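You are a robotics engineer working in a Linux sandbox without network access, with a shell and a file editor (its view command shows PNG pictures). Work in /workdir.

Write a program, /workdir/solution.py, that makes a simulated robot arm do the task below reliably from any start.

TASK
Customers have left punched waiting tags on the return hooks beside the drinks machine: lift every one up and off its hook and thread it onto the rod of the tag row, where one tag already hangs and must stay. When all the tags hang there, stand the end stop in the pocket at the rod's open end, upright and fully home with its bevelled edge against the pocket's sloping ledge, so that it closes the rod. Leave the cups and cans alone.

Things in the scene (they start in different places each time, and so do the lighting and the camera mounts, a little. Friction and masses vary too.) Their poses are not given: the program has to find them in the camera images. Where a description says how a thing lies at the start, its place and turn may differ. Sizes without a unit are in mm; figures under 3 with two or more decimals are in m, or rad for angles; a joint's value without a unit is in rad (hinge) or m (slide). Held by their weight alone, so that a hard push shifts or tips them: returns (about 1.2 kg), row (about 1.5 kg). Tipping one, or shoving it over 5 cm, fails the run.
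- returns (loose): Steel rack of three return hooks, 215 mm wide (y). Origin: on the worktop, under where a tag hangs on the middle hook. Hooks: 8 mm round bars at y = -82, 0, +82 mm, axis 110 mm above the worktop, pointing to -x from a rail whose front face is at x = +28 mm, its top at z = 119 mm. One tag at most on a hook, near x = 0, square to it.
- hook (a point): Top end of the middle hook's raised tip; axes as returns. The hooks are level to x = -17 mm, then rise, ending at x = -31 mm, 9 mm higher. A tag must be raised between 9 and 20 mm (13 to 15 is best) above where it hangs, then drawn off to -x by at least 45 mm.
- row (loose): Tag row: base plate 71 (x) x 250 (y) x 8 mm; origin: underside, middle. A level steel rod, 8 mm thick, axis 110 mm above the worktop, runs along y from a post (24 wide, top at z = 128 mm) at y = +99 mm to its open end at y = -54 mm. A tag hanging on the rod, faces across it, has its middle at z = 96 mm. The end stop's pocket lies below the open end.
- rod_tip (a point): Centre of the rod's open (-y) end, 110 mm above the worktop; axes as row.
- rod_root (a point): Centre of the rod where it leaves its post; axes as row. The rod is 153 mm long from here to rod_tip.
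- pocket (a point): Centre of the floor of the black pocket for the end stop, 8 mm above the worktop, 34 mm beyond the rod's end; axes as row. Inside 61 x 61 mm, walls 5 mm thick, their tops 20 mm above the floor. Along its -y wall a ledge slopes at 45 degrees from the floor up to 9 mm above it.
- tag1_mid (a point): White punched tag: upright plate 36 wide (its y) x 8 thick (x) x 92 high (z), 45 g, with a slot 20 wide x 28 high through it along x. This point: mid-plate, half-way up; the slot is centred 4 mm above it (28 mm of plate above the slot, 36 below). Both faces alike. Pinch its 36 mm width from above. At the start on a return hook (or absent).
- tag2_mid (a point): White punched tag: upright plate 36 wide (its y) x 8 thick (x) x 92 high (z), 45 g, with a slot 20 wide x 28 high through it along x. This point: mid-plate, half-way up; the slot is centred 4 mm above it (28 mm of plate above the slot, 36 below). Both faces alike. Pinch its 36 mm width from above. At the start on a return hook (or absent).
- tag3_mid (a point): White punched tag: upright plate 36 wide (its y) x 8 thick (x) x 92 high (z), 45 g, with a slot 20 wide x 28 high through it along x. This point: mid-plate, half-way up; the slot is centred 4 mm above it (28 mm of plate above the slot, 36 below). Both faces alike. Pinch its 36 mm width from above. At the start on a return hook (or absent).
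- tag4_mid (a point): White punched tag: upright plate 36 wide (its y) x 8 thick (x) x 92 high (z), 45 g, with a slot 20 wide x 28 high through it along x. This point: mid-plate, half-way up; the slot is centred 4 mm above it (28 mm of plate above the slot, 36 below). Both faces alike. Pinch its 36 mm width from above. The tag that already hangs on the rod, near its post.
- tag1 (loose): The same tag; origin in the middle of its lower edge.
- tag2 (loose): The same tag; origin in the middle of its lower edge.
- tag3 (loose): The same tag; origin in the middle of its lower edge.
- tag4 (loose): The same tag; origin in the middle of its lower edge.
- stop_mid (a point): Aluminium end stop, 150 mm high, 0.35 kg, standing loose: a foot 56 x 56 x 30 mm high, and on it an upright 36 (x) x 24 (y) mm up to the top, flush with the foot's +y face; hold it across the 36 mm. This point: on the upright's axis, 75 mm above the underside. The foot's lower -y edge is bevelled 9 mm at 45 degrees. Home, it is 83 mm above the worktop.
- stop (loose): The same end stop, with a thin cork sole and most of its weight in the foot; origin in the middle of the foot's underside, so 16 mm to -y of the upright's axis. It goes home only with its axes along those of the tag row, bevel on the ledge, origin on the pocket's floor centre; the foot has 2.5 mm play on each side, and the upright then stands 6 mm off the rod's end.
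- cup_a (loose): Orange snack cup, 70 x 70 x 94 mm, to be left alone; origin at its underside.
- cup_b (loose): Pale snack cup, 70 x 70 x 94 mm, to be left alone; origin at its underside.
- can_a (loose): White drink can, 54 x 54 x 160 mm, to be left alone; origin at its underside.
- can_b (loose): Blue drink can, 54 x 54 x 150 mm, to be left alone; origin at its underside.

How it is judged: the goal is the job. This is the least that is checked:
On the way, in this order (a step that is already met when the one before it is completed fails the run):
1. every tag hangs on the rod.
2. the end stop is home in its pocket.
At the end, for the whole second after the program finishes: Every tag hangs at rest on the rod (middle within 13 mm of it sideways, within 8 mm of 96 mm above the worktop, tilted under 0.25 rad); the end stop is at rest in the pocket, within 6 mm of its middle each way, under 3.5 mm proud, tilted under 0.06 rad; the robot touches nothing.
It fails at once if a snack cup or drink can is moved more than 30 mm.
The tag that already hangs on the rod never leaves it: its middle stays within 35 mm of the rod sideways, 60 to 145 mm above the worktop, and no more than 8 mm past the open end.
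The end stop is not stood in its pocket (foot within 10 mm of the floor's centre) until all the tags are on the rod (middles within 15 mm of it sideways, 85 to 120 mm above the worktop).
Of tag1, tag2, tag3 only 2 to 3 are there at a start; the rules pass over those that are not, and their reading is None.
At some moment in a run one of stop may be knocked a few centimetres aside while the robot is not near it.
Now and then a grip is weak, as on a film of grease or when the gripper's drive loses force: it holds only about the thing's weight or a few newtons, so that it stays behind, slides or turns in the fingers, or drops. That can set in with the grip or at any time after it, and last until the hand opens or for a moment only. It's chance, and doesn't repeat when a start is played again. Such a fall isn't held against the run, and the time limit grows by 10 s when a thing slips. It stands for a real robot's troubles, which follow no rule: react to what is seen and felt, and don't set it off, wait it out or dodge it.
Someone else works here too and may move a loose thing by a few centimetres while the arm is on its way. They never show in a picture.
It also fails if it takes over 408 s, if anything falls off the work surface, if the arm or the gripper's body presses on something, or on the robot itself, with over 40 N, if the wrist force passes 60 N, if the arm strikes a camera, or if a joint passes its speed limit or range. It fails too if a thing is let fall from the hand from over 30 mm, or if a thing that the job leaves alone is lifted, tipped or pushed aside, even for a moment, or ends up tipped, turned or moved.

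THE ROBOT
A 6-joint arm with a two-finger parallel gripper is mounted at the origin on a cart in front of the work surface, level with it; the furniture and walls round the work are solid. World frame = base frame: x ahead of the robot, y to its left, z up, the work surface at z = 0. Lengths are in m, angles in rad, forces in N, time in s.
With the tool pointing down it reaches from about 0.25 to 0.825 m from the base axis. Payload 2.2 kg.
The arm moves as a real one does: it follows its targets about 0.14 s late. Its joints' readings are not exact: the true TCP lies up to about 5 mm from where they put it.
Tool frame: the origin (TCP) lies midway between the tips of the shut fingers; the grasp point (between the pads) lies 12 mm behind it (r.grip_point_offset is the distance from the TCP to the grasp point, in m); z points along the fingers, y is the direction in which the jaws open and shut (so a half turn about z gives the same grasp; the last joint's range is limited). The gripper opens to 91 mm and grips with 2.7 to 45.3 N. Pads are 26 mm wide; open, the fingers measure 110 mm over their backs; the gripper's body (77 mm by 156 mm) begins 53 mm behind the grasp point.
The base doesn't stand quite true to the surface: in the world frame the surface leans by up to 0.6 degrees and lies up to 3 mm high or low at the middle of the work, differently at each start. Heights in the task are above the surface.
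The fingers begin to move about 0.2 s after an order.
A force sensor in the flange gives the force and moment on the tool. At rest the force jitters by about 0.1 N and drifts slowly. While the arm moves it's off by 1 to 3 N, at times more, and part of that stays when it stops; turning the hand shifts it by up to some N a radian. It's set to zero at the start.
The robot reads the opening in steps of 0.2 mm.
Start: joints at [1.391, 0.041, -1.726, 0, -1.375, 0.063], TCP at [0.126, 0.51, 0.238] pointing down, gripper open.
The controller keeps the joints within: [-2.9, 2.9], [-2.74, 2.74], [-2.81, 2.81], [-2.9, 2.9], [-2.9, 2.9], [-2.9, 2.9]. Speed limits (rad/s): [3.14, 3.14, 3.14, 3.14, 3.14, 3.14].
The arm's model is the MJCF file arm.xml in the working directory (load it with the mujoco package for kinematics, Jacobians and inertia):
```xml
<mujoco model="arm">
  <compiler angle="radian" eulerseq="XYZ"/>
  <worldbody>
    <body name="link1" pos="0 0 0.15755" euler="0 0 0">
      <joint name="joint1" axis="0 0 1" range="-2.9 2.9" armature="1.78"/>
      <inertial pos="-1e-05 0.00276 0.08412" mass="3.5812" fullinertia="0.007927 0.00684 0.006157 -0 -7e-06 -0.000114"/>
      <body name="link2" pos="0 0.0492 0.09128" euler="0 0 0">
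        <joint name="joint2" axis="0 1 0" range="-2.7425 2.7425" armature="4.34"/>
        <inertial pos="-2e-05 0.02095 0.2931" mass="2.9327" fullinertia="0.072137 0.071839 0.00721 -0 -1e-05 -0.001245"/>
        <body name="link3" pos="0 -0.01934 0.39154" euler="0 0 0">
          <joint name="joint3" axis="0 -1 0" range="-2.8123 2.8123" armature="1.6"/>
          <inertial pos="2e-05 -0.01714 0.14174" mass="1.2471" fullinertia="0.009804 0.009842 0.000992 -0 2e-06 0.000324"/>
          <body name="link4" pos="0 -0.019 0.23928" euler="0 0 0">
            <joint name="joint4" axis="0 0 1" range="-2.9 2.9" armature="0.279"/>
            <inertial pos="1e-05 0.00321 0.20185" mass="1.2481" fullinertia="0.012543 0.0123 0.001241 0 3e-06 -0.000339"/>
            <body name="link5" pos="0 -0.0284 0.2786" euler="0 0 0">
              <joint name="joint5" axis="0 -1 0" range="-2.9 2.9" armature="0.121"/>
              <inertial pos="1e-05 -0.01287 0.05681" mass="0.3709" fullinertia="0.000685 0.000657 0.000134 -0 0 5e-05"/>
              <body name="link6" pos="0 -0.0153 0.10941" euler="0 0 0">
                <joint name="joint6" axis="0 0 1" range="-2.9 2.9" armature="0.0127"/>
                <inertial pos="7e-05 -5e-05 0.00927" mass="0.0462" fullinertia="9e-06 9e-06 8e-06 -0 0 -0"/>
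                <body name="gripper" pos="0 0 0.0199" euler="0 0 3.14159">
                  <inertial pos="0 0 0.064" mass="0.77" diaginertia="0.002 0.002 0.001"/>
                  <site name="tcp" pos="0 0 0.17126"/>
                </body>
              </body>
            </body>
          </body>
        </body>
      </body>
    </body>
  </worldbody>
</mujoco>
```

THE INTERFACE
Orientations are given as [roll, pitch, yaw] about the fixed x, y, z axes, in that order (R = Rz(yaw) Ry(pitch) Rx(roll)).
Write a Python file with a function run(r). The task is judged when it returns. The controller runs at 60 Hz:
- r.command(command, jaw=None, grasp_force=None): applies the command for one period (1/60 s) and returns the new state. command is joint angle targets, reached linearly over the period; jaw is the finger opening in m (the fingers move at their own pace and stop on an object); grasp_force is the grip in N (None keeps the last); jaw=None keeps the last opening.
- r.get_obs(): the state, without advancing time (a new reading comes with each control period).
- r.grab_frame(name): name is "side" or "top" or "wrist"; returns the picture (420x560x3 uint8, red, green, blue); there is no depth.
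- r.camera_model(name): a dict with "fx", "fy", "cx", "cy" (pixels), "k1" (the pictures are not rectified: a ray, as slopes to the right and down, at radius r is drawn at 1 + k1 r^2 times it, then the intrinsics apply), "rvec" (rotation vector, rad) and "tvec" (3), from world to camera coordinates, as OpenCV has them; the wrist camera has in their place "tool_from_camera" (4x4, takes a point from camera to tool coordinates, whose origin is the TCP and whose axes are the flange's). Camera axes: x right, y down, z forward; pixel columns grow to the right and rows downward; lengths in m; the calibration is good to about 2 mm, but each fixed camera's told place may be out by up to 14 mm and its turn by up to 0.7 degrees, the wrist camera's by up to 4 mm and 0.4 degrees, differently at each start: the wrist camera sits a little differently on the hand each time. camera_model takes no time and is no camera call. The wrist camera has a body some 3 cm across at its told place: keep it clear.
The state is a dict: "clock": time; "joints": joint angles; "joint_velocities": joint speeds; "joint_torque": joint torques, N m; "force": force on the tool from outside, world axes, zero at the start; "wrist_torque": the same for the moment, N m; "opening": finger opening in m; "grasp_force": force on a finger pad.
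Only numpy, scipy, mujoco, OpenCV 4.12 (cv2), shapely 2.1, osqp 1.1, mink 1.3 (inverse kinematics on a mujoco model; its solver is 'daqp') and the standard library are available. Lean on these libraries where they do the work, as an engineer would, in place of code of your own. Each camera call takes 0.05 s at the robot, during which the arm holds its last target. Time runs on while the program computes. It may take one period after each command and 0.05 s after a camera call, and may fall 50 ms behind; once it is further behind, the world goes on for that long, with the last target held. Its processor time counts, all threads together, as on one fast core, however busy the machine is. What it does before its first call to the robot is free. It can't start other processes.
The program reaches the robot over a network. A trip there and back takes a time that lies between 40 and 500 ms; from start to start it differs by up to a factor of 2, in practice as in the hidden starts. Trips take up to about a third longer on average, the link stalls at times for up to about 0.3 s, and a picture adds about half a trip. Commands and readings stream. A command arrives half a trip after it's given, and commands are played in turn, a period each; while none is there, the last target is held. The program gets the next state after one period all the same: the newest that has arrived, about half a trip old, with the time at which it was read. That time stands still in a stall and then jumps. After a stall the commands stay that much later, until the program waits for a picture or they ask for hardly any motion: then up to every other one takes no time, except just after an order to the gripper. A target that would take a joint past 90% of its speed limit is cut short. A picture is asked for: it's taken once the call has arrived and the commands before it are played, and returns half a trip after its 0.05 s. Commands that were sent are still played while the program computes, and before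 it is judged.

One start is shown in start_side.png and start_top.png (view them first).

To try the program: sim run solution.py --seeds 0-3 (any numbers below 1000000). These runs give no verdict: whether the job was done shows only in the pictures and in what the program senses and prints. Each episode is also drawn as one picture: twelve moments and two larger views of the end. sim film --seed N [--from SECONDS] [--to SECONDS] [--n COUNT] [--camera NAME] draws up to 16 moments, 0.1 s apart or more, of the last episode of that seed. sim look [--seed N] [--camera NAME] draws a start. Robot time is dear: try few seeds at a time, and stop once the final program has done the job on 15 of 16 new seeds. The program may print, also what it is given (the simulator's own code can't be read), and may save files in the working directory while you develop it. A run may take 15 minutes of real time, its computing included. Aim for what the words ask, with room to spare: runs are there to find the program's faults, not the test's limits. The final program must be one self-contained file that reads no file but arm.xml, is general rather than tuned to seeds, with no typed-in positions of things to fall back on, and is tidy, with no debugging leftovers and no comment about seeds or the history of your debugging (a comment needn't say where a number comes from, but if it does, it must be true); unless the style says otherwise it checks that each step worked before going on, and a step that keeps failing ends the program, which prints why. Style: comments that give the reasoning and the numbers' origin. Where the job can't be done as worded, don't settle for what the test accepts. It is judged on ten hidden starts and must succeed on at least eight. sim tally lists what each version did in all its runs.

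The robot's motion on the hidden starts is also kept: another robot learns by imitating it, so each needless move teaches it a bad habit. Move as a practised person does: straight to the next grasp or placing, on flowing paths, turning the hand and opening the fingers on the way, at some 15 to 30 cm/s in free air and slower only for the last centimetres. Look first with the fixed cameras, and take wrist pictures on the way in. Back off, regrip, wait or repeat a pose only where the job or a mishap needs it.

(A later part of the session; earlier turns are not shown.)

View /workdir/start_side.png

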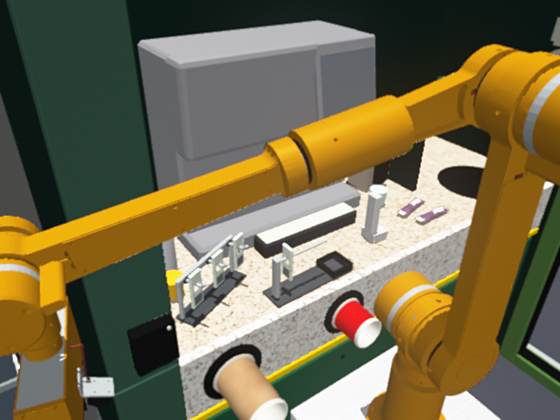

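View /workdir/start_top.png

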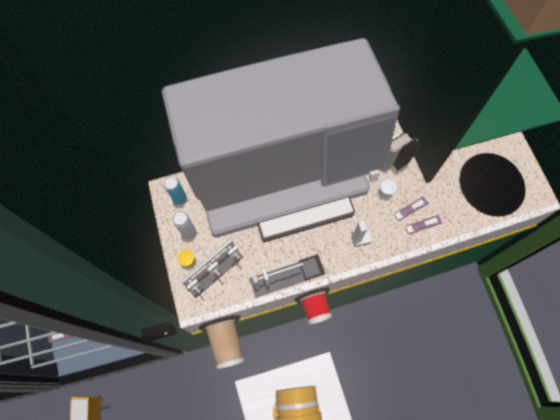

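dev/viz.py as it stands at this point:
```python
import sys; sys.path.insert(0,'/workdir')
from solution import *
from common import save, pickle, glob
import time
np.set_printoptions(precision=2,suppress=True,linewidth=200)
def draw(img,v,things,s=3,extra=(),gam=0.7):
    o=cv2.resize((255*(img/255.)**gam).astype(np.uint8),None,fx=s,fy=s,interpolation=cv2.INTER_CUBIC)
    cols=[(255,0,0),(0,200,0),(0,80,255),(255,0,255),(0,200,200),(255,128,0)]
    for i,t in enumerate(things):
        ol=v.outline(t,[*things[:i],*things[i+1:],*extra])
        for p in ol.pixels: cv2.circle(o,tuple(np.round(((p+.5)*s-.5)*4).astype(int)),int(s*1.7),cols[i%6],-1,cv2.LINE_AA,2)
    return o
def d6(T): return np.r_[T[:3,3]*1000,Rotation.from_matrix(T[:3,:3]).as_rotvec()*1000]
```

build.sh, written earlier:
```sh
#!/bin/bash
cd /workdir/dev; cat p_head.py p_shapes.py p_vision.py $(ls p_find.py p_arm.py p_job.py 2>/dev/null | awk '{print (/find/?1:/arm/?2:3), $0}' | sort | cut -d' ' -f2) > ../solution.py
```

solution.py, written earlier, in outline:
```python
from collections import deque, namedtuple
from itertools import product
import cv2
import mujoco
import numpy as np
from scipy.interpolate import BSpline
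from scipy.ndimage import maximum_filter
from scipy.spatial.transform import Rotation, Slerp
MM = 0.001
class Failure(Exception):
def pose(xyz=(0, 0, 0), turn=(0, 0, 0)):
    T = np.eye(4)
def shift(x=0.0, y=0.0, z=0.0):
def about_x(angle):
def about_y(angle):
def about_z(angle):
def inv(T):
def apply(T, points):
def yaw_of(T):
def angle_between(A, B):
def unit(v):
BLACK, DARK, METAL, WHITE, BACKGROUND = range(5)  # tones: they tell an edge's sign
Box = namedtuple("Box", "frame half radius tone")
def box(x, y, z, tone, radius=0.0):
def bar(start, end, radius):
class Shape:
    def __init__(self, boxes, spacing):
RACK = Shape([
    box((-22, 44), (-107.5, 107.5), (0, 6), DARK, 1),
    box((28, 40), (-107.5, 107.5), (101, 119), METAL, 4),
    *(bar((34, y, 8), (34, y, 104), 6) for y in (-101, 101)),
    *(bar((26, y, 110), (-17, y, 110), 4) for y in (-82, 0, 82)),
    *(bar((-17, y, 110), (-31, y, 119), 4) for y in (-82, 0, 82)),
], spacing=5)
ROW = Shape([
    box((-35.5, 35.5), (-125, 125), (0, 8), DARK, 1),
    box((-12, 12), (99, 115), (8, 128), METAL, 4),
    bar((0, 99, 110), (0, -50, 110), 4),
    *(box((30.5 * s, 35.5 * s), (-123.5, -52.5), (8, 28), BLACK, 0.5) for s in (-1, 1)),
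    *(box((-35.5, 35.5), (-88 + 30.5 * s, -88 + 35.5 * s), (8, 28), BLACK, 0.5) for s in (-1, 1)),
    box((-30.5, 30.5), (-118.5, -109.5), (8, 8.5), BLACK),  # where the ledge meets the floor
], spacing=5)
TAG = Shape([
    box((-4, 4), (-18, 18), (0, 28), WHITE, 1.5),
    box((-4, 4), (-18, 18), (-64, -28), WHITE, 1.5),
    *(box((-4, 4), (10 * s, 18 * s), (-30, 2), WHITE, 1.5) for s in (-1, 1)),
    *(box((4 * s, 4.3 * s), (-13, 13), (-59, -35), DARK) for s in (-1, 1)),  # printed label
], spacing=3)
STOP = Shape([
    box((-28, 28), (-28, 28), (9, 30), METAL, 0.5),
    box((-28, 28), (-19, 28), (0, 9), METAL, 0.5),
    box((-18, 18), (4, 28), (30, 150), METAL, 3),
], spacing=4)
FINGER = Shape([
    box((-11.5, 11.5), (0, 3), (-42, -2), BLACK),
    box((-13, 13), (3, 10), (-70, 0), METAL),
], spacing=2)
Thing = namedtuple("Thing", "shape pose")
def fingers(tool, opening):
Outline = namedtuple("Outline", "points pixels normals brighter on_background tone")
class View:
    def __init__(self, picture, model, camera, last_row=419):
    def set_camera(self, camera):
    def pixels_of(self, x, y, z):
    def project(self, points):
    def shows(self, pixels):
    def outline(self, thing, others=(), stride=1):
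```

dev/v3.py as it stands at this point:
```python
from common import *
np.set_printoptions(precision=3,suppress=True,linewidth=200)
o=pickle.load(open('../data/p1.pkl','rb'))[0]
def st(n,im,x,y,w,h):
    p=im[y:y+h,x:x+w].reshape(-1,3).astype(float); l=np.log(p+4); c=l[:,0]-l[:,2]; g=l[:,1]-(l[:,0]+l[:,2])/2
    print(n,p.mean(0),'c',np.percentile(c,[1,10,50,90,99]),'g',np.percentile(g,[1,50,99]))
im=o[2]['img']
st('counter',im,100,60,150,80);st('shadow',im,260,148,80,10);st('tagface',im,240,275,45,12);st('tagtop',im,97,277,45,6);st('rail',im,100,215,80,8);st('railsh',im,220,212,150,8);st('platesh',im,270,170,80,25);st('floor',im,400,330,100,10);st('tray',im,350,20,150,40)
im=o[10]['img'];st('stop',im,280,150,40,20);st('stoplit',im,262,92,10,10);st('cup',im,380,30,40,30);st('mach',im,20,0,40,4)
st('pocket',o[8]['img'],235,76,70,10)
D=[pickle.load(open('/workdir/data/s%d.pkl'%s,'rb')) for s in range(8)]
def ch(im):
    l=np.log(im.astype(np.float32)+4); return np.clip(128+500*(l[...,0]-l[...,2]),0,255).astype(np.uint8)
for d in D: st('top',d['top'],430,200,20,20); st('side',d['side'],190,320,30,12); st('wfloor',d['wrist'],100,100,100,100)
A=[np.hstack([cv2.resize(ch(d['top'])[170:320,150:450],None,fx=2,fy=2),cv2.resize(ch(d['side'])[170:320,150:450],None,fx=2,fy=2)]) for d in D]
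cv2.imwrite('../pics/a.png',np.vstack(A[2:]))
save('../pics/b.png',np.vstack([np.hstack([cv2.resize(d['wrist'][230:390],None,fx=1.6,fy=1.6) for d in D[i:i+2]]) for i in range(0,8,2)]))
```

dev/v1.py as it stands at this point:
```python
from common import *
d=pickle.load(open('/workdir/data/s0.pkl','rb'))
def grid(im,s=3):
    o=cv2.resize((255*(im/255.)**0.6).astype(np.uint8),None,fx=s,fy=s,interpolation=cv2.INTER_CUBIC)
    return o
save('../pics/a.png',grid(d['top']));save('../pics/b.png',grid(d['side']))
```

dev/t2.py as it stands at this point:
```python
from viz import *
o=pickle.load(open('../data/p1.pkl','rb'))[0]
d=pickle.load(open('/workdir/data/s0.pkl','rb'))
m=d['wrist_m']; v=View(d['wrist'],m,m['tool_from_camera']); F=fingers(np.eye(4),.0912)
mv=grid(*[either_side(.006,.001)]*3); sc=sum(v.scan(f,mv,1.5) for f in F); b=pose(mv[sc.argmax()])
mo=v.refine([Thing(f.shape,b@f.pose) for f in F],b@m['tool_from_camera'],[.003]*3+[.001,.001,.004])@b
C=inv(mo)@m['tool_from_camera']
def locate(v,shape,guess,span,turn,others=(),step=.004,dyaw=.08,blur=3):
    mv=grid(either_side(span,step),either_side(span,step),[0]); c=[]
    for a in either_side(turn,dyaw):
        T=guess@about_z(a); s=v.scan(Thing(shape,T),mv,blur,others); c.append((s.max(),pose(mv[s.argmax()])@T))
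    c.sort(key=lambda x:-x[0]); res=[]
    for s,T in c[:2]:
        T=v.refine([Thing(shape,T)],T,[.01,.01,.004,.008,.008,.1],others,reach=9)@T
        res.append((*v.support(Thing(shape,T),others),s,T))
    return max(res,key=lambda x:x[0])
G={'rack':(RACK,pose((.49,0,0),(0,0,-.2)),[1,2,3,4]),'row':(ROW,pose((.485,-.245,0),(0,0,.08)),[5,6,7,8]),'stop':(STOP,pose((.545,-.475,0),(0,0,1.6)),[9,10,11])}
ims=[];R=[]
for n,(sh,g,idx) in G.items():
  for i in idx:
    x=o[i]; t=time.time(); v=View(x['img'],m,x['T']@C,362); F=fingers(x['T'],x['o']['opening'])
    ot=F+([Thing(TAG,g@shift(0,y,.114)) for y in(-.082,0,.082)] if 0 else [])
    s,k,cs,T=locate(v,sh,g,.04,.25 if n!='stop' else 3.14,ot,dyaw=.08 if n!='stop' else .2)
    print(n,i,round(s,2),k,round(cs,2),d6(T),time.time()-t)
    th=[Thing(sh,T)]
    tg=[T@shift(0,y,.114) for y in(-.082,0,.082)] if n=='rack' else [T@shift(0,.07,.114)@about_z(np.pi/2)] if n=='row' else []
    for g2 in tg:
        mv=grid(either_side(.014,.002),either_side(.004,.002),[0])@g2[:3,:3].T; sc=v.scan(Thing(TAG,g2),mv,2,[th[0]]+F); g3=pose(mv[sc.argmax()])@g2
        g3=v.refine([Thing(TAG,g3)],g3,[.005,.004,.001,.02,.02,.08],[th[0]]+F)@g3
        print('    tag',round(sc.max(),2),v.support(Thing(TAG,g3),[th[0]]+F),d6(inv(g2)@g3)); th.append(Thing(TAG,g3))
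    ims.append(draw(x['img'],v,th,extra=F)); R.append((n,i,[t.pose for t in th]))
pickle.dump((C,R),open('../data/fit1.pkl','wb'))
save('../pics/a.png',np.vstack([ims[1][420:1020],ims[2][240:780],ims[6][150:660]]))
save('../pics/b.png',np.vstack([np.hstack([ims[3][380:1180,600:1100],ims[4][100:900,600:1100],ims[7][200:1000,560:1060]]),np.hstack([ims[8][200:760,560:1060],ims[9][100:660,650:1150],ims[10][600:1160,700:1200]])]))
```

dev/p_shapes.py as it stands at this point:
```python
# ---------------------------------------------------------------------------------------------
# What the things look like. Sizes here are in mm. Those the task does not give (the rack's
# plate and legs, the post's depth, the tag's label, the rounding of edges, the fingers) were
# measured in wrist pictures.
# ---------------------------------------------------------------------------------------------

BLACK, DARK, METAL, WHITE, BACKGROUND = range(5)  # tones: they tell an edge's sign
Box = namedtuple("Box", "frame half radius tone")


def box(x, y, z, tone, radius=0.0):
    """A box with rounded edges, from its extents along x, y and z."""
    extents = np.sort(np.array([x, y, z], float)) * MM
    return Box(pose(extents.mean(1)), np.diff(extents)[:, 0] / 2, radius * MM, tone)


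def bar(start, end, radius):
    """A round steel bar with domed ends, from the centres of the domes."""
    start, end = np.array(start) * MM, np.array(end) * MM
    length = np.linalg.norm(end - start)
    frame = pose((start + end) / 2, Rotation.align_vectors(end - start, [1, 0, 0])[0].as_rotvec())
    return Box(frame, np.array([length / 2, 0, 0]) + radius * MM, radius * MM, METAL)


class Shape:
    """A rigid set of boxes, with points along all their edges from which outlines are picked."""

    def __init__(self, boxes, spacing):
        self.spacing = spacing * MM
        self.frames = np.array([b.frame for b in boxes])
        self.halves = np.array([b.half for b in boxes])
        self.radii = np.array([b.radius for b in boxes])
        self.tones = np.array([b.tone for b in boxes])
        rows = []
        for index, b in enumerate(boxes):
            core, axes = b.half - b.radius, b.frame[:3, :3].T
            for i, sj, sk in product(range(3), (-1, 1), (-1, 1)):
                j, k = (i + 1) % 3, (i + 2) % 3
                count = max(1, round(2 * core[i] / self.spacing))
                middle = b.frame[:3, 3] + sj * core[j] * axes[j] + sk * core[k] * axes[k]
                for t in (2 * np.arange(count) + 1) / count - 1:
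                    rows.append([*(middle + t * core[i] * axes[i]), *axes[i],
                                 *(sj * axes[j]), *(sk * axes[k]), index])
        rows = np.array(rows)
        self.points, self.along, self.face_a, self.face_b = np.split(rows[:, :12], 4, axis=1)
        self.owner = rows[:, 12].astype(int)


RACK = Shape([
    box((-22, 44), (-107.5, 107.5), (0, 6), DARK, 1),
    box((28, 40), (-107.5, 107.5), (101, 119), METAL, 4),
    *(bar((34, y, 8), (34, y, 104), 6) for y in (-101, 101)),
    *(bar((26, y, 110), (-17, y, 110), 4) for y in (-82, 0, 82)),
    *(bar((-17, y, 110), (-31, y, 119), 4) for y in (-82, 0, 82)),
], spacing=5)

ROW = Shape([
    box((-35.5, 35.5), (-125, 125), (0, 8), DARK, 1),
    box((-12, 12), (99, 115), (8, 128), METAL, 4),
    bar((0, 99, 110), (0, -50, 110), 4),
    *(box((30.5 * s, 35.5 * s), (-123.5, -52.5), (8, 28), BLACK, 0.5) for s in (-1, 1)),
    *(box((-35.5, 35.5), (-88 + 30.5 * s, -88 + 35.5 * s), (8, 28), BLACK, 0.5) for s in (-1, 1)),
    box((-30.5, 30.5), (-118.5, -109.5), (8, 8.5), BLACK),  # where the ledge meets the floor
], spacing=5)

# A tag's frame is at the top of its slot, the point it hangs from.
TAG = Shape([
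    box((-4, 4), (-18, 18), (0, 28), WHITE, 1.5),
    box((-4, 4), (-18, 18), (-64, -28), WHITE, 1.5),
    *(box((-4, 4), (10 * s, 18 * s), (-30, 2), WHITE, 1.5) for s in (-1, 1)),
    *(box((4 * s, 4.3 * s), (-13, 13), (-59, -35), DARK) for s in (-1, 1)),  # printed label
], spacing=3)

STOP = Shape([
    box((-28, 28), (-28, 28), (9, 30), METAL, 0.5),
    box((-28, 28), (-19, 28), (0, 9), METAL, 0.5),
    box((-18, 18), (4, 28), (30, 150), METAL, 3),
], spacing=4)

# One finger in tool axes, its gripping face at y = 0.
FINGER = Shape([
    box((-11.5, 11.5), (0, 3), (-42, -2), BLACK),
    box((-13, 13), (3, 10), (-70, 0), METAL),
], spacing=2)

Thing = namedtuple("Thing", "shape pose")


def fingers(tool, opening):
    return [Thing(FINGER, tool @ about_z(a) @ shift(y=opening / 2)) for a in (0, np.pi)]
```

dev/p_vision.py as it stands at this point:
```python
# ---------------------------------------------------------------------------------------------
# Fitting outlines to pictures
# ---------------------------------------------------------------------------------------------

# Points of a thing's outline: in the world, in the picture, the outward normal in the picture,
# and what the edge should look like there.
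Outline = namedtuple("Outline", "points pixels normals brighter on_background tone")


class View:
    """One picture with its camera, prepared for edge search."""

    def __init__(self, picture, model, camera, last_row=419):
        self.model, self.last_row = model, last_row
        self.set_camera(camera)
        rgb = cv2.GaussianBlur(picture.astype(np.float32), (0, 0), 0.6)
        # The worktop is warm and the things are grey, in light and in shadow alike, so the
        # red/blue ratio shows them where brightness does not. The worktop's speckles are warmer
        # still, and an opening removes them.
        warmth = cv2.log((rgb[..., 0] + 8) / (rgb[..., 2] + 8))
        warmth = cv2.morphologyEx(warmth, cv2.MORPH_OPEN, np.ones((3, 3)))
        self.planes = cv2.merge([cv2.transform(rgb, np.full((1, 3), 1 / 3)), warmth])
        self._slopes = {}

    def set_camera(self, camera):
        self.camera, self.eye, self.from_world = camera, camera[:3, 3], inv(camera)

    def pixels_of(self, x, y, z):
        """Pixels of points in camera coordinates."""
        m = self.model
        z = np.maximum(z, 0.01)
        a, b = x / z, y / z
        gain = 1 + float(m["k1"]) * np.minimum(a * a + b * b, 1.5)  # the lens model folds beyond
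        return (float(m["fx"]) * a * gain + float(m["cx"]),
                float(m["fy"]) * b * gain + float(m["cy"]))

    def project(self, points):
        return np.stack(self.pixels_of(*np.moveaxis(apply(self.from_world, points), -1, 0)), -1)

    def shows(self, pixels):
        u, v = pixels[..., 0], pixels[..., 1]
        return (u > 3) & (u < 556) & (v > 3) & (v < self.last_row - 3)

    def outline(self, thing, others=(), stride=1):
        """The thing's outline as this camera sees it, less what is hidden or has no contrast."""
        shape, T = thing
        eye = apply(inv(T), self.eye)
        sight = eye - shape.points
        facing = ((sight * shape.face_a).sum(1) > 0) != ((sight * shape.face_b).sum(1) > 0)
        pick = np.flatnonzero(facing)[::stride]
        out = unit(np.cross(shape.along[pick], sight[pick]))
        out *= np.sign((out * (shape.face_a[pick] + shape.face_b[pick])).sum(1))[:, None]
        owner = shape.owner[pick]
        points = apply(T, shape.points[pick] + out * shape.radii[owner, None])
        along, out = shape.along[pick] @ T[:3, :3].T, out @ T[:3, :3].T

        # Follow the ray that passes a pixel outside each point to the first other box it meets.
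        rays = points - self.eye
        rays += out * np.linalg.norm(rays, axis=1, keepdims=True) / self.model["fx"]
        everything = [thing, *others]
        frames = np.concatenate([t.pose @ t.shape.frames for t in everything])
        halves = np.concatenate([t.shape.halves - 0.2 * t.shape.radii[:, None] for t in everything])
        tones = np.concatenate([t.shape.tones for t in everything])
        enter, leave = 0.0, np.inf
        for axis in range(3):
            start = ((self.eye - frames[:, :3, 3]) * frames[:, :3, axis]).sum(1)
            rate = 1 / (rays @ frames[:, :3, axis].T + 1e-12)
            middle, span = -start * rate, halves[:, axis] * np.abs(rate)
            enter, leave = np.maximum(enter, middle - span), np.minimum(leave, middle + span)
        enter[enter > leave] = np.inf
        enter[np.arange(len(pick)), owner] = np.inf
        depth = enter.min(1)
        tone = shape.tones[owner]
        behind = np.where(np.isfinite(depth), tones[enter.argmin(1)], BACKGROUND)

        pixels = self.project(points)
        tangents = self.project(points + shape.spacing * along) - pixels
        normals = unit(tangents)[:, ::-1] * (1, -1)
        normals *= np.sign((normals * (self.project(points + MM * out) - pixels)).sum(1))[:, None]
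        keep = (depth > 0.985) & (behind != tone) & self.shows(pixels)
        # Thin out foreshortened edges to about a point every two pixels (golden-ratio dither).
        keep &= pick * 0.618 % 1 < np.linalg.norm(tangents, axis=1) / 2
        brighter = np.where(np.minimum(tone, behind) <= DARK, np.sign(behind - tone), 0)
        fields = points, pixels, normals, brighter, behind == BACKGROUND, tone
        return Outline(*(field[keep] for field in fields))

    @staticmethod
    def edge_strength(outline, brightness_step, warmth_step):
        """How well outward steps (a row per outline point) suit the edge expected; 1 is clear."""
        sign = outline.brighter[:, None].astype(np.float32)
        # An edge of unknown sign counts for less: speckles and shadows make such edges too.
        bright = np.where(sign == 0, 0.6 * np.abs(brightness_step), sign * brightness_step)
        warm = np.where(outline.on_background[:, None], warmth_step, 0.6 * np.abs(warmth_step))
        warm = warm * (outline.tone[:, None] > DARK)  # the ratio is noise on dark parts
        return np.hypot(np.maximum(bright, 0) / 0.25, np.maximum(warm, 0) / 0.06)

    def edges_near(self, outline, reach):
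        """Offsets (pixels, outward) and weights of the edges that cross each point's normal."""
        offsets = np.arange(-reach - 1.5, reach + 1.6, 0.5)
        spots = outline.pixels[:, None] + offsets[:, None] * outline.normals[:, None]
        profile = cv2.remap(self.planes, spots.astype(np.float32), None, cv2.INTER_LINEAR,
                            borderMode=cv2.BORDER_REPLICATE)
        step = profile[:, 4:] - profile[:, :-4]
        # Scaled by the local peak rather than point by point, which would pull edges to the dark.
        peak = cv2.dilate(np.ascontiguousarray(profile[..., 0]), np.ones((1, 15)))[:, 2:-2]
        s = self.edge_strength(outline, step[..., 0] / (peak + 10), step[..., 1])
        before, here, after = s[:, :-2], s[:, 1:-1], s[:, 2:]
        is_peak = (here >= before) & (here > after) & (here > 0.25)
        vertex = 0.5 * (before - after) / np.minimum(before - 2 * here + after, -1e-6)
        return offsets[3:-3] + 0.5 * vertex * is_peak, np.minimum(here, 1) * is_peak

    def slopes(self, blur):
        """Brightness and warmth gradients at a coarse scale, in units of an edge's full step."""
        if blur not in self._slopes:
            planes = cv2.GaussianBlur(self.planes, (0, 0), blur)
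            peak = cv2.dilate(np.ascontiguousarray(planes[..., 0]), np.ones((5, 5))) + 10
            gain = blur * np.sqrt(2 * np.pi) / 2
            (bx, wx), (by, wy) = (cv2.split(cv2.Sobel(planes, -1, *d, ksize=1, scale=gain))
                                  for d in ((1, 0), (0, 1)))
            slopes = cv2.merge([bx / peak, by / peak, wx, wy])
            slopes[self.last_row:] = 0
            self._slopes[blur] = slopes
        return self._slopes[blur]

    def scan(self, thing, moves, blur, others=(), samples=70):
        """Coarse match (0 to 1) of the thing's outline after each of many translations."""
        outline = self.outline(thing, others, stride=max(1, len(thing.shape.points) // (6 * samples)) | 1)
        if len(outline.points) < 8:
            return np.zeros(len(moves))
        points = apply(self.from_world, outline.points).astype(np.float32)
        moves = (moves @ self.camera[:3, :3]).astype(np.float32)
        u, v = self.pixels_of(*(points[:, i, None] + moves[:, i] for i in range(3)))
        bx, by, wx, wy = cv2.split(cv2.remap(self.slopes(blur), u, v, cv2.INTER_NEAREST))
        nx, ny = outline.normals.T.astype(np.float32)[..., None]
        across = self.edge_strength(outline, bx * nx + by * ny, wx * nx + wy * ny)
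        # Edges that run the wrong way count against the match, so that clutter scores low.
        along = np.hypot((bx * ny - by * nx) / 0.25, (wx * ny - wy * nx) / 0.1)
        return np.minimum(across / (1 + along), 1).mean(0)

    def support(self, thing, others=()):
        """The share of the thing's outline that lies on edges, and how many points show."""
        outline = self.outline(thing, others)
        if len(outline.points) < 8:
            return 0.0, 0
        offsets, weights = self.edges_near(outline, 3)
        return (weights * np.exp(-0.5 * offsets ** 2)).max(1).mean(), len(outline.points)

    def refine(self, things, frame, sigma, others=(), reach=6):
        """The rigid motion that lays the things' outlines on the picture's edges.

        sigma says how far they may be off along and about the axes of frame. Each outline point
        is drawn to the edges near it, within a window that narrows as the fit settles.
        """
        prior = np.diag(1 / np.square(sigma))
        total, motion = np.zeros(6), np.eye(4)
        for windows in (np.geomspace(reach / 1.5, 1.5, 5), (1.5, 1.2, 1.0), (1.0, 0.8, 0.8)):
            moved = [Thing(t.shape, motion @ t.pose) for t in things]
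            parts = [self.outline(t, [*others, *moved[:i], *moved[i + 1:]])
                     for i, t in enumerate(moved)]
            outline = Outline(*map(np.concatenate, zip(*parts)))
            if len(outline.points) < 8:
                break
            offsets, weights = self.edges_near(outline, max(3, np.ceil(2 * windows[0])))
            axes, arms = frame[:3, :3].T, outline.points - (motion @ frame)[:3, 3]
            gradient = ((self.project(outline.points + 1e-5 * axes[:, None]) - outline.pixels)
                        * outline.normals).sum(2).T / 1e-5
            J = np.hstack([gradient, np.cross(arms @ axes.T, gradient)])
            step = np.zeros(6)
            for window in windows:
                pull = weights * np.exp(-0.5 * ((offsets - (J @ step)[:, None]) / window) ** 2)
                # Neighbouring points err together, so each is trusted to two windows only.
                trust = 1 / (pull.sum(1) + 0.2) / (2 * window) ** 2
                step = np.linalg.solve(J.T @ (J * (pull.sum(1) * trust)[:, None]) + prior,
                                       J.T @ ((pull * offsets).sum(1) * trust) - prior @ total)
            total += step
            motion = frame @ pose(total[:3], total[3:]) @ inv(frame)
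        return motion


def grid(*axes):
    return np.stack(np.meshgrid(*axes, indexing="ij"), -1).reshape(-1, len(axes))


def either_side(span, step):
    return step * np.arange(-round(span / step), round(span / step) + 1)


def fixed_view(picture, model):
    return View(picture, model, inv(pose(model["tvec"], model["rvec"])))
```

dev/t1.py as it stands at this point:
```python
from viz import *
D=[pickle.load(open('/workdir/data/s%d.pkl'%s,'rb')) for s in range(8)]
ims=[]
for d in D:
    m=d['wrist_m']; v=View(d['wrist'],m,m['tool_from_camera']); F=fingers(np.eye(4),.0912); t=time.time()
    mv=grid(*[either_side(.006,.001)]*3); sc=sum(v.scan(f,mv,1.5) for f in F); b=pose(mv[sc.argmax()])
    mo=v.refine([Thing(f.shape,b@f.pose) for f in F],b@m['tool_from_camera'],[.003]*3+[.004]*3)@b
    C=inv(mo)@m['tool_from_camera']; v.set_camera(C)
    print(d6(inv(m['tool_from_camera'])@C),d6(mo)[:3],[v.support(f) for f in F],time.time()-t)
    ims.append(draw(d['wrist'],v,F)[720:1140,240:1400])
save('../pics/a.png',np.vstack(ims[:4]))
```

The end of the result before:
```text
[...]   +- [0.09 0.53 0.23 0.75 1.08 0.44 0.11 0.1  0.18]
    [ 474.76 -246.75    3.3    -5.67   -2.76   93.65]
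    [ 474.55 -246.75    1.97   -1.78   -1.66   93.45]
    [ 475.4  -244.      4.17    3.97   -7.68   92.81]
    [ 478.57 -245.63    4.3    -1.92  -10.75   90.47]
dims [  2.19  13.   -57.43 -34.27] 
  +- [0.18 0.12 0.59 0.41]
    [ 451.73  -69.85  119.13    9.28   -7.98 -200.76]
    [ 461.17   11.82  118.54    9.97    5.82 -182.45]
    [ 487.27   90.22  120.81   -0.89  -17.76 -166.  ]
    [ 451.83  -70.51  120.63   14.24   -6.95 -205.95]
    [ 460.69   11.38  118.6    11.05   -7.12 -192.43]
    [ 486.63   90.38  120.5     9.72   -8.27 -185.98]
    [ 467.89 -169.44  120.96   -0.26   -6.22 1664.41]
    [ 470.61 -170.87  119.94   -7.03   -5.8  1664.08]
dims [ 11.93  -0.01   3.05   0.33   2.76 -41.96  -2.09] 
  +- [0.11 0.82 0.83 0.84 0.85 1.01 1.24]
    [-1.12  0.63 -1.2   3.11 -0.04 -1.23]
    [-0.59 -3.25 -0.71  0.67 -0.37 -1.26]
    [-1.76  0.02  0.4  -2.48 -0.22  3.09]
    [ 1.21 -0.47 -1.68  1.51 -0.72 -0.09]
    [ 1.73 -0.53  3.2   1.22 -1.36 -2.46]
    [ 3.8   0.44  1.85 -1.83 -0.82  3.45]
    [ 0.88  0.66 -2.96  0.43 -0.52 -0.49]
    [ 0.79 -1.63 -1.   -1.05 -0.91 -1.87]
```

```bash
cd /workdir/dev; cat > v5.py <<'E'
from viz import *
o,log,_,_=pickle.load(open('../data/p1.pkl','rb'))
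t=np.array([l[1]['clock'] for l in log]); op=np.array([l[1]['opening'] for l in log]); F=np.array([l[1]['force'] for l in log]); gf=np.array([l[1]['grasp_force'] for l in log])
def plot(series,name,h=260,w=1600):
    rows=[]
    for lab,tt,Y in series:
        Y=np.asarray(Y,float).reshape(len(tt),-1); im=np.full((h,w,3),255,np.uint8); lo,hi=Y.min(),Y.max()+1e-9
        for s in range(int(tt[0]),int(tt[-1])+1):
            x=int((s-tt[0])/(tt[-1]-tt[0])*(w-1)); cv2.line(im,(x,0),(x,h),(225,225,225)); cv2.putText(im,str(s),(x,h-3),0,.35,(0,0,0))
        for k in range(Y.shape[1]):
            P=np.c_[(tt-tt[0])/(tt[-1]-tt[0])*(w-1),(hi-Y[:,k])/(hi-lo)*(h-30)+15].astype(np.int32); cv2.polylines(im,[P],False,[(220,0,0),(0,160,0),(0,0,220),(0,0,0),(200,0,200),(0,170,170)][k],1,cv2.LINE_AA)
        cv2.putText(im,'%s [%.3f, %.3f]'%(lab,lo,hi),(5,12),0,.5,(0,0,0)); rows.append(im)
    save(name,np.vstack(rows))
if __name__=='__main__':
  plot([('force',t,F),('open',t,op),('gf',t,gf),('q',t,[l[1]['joints'] for l in log])],'../pics/a.png')
  m=o[0]['m'];C=pickle.load(open('../data/fit1.pkl','rb'))[0]
  def bp(i,uv,z):
    d=np.array([(uv[0]-m['cx'])/m['fx'],(uv[1]-m['cy'])/m['fy']]); x=d.copy()
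    for _ in range(10): x=d/(1+m['k1']*(x@x))
    T=o[i]['T']@C; v=T[:3,:3]@np.r_[x,1]; return (T[:3,3]+v*(z-T[2,3])/v[2])*1000
  print(bp(1,(66,292),.009),bp(1,(3,130),.009),bp(1,(300,252),.006),bp(7,(280,238),.004),bp(7,(280,22),.004))
E
python v5.py
```

View /workdir/pics/a.png

```text
[373.64 290.83   9.  ] [582.06 292.35   9.  ] [368.45 -10.42   6.  ] [ 366.88 -256.91    4.  ] [ 563.85 -257.24    4.  ]
```

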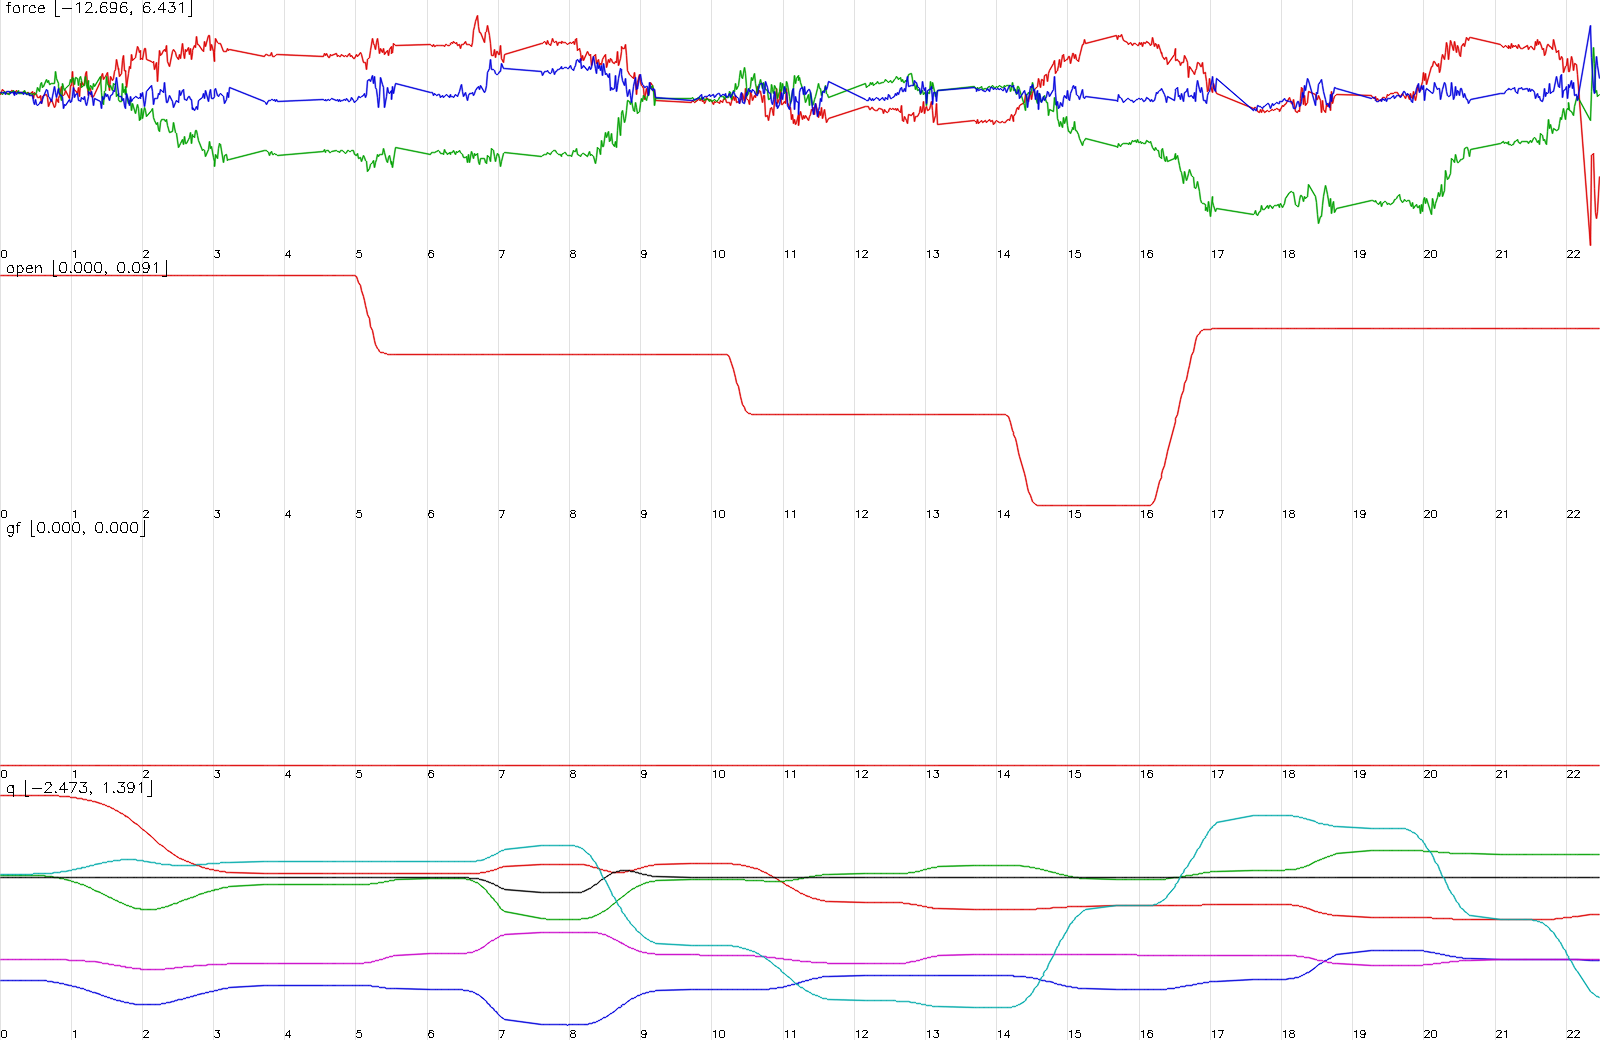

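```bash
cd /workdir/dev; python - <<'E'
s=open('p_shapes.py').read()
a=s.index('RACK = Shape'); b=s.index('Thing = namedtuple')
s=s[:a]+'''HOOKS = (82, 0, -82)
RACK = Shape([
    box((-7, 52.5), (-107.5, 107.5), (0, 7), DARK, 1),
    box((28, 40), (-106, 106), (101, 119), METAL, 5.5),
    *(bar((34, y, 8), (34, y, 104), 5.7) for y in (-100, 100)),
    *(bar((26, y, 110), (-17, y, 110), 4) for y in HOOKS),
    *(bar((-17, y, 110), (-27, y, 118), 4) for y in HOOKS),
], spacing=5)

ROW = Shape([
    box((-35.5, 35.5), (-125, 125), (0, 8), DARK, 1),
    box((-11.5, 11.5), (99, 112.5), (8, 128), METAL, 4.5),
    bar((0, 99, 110), (0, -50, 110), 4),
    *(box((30.8 * s, 35.5 * s), (-123.5, -52.5), (8, 28), BLACK, 0.5) for s in (-1, 1)),
    *(box((-35.5, 35.5), (-88 + 30.8 * s, -88 + 35.5 * s), (8, 28), BLACK, 0.5) for s in (-1, 1)),
    box((-30.5, 30.5), (-118.5, -109.5), (8, 8.5), BLACK),  # where the ledge meets the floor
], spacing=5)

# A tag's frame is at the top of its slot, the point it hangs from.
TAG = Shape([
    box((-4, 4), (-18, 18), (0, 28), WHITE, 2),
    box((-4, 4), (-18, 18), (-64, -28), WHITE, 2),
    *(box((-4, 4), (10 * s, 18 * s), (-30, 2), WHITE, 2) for s in (-1, 1)),
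    *(box((4 * s, 4.3 * s), (-13, 13), (-57.5, -34.3), DARK) for s in (-1, 1)),  # printed label
], spacing=3)

STOP = Shape([
    box((-28, 28), (-28, 28), (9, 30), METAL, 0.5),
    box((-28, 28), (-19, 28), (0, 9), METAL, 0.5),
    box((-18, 18), (4, 28), (30, 150), METAL, 3),
], spacing=4)

# One finger in tool axes, its gripping face at y = 0.
PAD_BOX = box((-12, 12), (0, 3), (-42, -2), BLACK)
PAD = Shape([PAD_BOX], spacing=2)
FINGER = Shape([PAD_BOX, box((-13.5, 13.5), (3, 11), (-80, 0), METAL)], spacing=50)

'''+s[b:]
s=s.replace('''def fingers(tool, opening):
    return [Thing(FINGER,''','''def fingers(tool, opening, shape=FINGER):
    return [Thing(shape,''')
open('p_shapes.py','w').write(s)
s=open('p_vision.py').read()
s=s.replace('''    def outline(self, thing, others=(), stride=1):''','''    def outline(self, thing, others=()):''').replace("np.flatnonzero(facing)[::stride]","np.flatnonzero(facing)")
s=s.replace('''        outline = self.outline(thing, others, stride=max(1, len(thing.shape.points) // (6 * samples)) | 1)
        if len(outline.points) < 8:
            return np.zeros(len(moves))
''','''        outline = self.outline(thing, others)
        count = len(outline.points)
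        if count < 8:
            return np.zeros(len(moves))
        pick = np.linspace(0, count - 1, min(count, samples)).astype(int)
        outline = Outline(*(field[pick] for field in outline))
''')
open('p_vision.py','w').write(s)
E
cat > p_find.py <<'E'
# ---------------------------------------------------------------------------------------------
# Finding the things
# ---------------------------------------------------------------------------------------------

# The room, measured in the pictures: the worktop's front edge, the drip tray's front, the drinks
# machine's face, and the wall on the left, which ends in a corner at the worktop's front edge.
FRONT_X, TRAY_X, MACHINE_X, WALL_Y = 0.367, 0.565, 0.66, 0.29

HANG_Z = 0.114  # top of a hook or of the rod: axis at 110 mm, 8 mm thick
Fit = namedtuple("Fit", "pose support")

# How far a standing thing may be from a coarse find, along and about its axes. The lean allows
# for the worktop's 0.6 degrees and the camera's 0.4.
STANDING = (0.01, 0.01, 0.004, 0.008, 0.008, 0.1)


def settle(view, thing, sigma, others=(), reach=6):
    """Refine one thing's pose and say how well it then fits."""
    T = view.refine([thing], thing.pose, sigma, others, reach) @ thing.pose
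    return Fit(T, view.support(Thing(thing.shape, T), others)[0])


def calibrate_wrist(picture, model, opening):
    """Where the wrist camera truly sits on the hand, from where it sees the two black pads."""
    told = np.array(model["tool_from_camera"])
    view = View(picture, model, told)
    moves = grid(*[either_side(0.006, 0.0015)] * 3)
    scores = sum(view.scan(pad, moves, 2) for pad in fingers(np.eye(4), opening, PAD))
    rough = pose(moves[scores.argmax()])
    hand = view.refine(fingers(rough, opening, PAD), rough @ told, [0.003] * 3 + [0.004] * 3) @ rough
    if min(view.support(pad)[0] for pad in fingers(hand, opening, PAD)) < 0.5:
        raise Failure("the wrist camera does not see the finger pads where they should be")
    return inv(hand) @ told


def scan_worktop(view, shape, yaws, step, samples):
    """Coarse matches over the reachable worktop: scores[yaw, x, y] and the x and y values."""
    xs = np.arange(FRONT_X + 0.01, MACHINE_X - 0.03, step)
    ys = np.arange(-0.65, WALL_Y - 0.03, step)
    strips = []
    for part in np.array_split(ys, 3):  # the outline changes too much to keep over a wider strip
        middle = np.array([xs.mean(), part.mean(), 0])
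        moves = grid(xs, part, [0]) - middle
        strips.append([view.scan(Thing(shape, pose(middle, (0, 0, yaw))), moves, 1.5, (), samples)
                       .reshape(len(xs), -1) for yaw in yaws])
    return np.concatenate(strips, axis=2), xs, ys


def best_places(scores, yaws, xs, ys, count):
    """The poses at the highest scores, no two within 40 mm."""
    flat, places = scores.max(0), []
    for _ in range(count):
        i, j = np.unravel_index(flat.argmax(), flat.shape)
        places.append(pose((xs[i], ys[j], 0), (0, 0, yaws[scores[:, i, j].argmax()])))
        flat[np.hypot(xs[:, None] - xs[i], ys - ys[j]) < 0.04] = -1
    return places


def find_fixtures(top):
    """The rack and the row in the top picture. They are alike, so they are chosen as a pair."""
    yaws, on_worktop = either_side(0.72, 0.12), (0.01, 0.01, 1e-4, 1e-4, 1e-4, 0.1)
    fits = []
    for shape in (RACK, ROW):
        scores, xs, ys = scan_worktop(top, shape, yaws, 0.008, 50)
        fits.append([settle(top, Thing(shape, T), on_worktop, reach=3)
                     for T in best_places(scores, yaws, xs, ys, 3)])
    pairs = [(a, b) for a, b in product(*fits) if np.linalg.norm((a.pose - b.pose)[:3, 3]) > 0.1]
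    return max(pairs, key=lambda pair: pair[0].support + pair[1].support)
E
./build.sh; cat > t4.py <<'E'
from viz import *
import solution as S
D=[pickle.load(open('/workdir/data/s%d.pkl'%s,'rb')) for s in range(8)]; ims=[]
for d in D:
    t=time.time(); C=calibrate_wrist(d['wrist'],d['wrist_m'],.0912); t1=time.time()
    top=fixed_view(d['top'],d['top_m']); side=fixed_view(d['side'],d['side_m'])
    a,b=find_fixtures(top); t2=time.time()
    print('rack',d6(a.pose)[[0,1,5]],round(a.support,2),'row',d6(b.pose)[[0,1,5]],round(b.support,2),'swap',round(settle(top,Thing(RACK,b.pose),STANDING,reach=3).support,2),round(settle(top,Thing(ROW,a.pose),STANDING,reach=3).support,2),round(t1-t,3),round(t2-t1,3))
    yaws=np.arange(12)*np.pi/6
    st,xs,ys=scan_worktop(top,STOP,yaws,.006,30); ss,_,_=scan_worktop(side,STOP,yaws,.006,30); t3=time.time()
    sc=st+maximum_filter(ss,(1,11,11)); P=best_places(sc,yaws,xs,ys,3)
    print('   ',[ (d6(p)[[0,1,5]], round(float(sc[:,np.argmin(abs(xs-p[0,3])),np.argmin(abs(ys-p[1,3]))].max()),2)) for p in P],round(t3-t2,3))
    f=settle(top,Thing(STOP,P[0]),(0.01, 0.01, 1e-4, 1e-4, 1e-4, 0.3),reach=3); print('    stop',d6(f.pose)[[0,1,5]],f.support)
    mv=grid(either_side(.009,.003),either_side(.003,.003),[0])
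    print('    tags',[round(float(top.scan(Thing(TAG,a.pose@shift(0,y*MM,HANG_Z)),mv,1,[Thing(RACK,a.pose)]).max()),2) for y in HOOKS])
    ims.append(draw(d['top'],top,[Thing(RACK,a.pose),Thing(ROW,b.pose),Thing(STOP,f.pose)])[540:960,480:1280])
save('../pics/a.png',np.vstack([np.hstack(ims[i:i+2]) for i in range(0,8,2)]))
E
python t4.py
```

View /workdir/pics/a.png

```text
rack [ 473.73    9.43 -202.96] 0.71 row [ 479.33 -245.71   74.49] 0.74 swap 0.23 0.28 0.02 0.18
    [(array([ 545. , -470. , 1570.8]), 1.68), (array([ 467. , -152. , 1570.8]), 1.38), (array([ 605. , -560. , -523.6]), 1.32)] 0.145
    stop [ 547.   -469.34 1683.71] 0.9222501783016207
    tags [0.58, 0.64, 0.47]
rack [ 416.3  -230.33 -379.25] 0.6 row [422.43  96.02 -51.36] 0.71 swap 0.26 0.22 0.015 0.174
    [(array([ 401., -458.,    0.]), 1.58), (array([ 419. ,    4. , 1570.8]), 1.41), (array([ 617. , -524. ,  523.6]), 1.38)] 0.137
    stop [ 400.52 -456.72  -44.14] 0.7934710213320133
    tags [0.49, 0.42, 0.45]
rack [495.59 107.64 -29.45] 0.65 row [ 449.37 -177.46 -189.9 ] 0.77 swap 0.23 0.23 0.012 0.179
    [(array([  473.  ,  -428.  , -2617.99]), 1.9), (array([ 467. ,  -80. , 1570.8]), 1.5), (array([ 497. , -464. ,  523.6]), 1.37)] 0.15
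    stop [  474.09  -427.11 -2550.44] 0.9495276173242035
    tags [0.47, 0.5, 0.51]
rack [ 444.97 -181.86 -277.63] 0.76 row [ 436.67  114.16 -137.91] 0.76 swap 0.18 0.27 0.012 0.156
    [(array([ 497. , -446. , 1570.8]), 1.75), (array([449., 202.,   0.]), 1.3), (array([419.,  22.,   0.]), 1.3)] 0.129
    stop [ 494.65 -448.12 1657.89] 0.900810333527922
    tags [0.44, 0.46, 0.56]
rack [487.8  100.1  186.53] 0.69 row [ 419.35 -163.79 -151.02] 0.74 swap 0.25 0.16 0.011 0.156
    [(array([ 473. , -374. , 1047.2]), 1.57), (array([ 605. , -560. , 2094.4]), 1.39), (array([ 431. ,  -68. , 1570.8]), 1.38)] 0.123
    stop [ 474.58 -372.01 1082.71] 0.81830453090186
    tags [0.5, 0.49, 0.39]
rack [ 454.   -238.11 -110.95] 0.75 row [ 451.08  112.5  -200.81] 0.74 swap 0.18 0.29 0.012 0.15
    [(array([ 449. , -452. ,  523.6]), 1.77), (array([  593. ,  -542. , -2094.4]), 1.37), (array([  461. ,   202. , -1570.8]), 1.31)] 0.13
    stop [ 451.08 -455.43  439.44] 0.8523930251899968
    tags [0.38, 0.24, 0.5]
rack [481.73  85.65 -45.54] 0.66 row [ 447.59 -266.08  -72.67] 0.73 swap 0.26 0.18 0.013 0.153
    [(array([  467. ,  -482. , -1047.2]), 1.7), (array([ 449., -170.,    0.]), 1.36), (array([  617. ,  -542. , -2094.4]), 1.36)] 0.129
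    stop [ 470.35 -482.84 -875.12] 0.8533348637289587
    tags [0.36, 0.33, 0.22]
rack [ 453.84 -123.65 -433.84] 0.76 row [493.65 143.9  123.08] 0.77 swap 0.18 0.23 0.012 0.16
    [(array([ 485. , -398. ,  523.6]), 1.76), (array([ 509. ,   58. , 1570.8]), 1.37), (array([479., 238.,   0.]), 1.33)] 0.125
    stop [ 488.15 -401.51  402.35] 0.8800192873365151
    tags [0.56, 0.24, 0.52]
```

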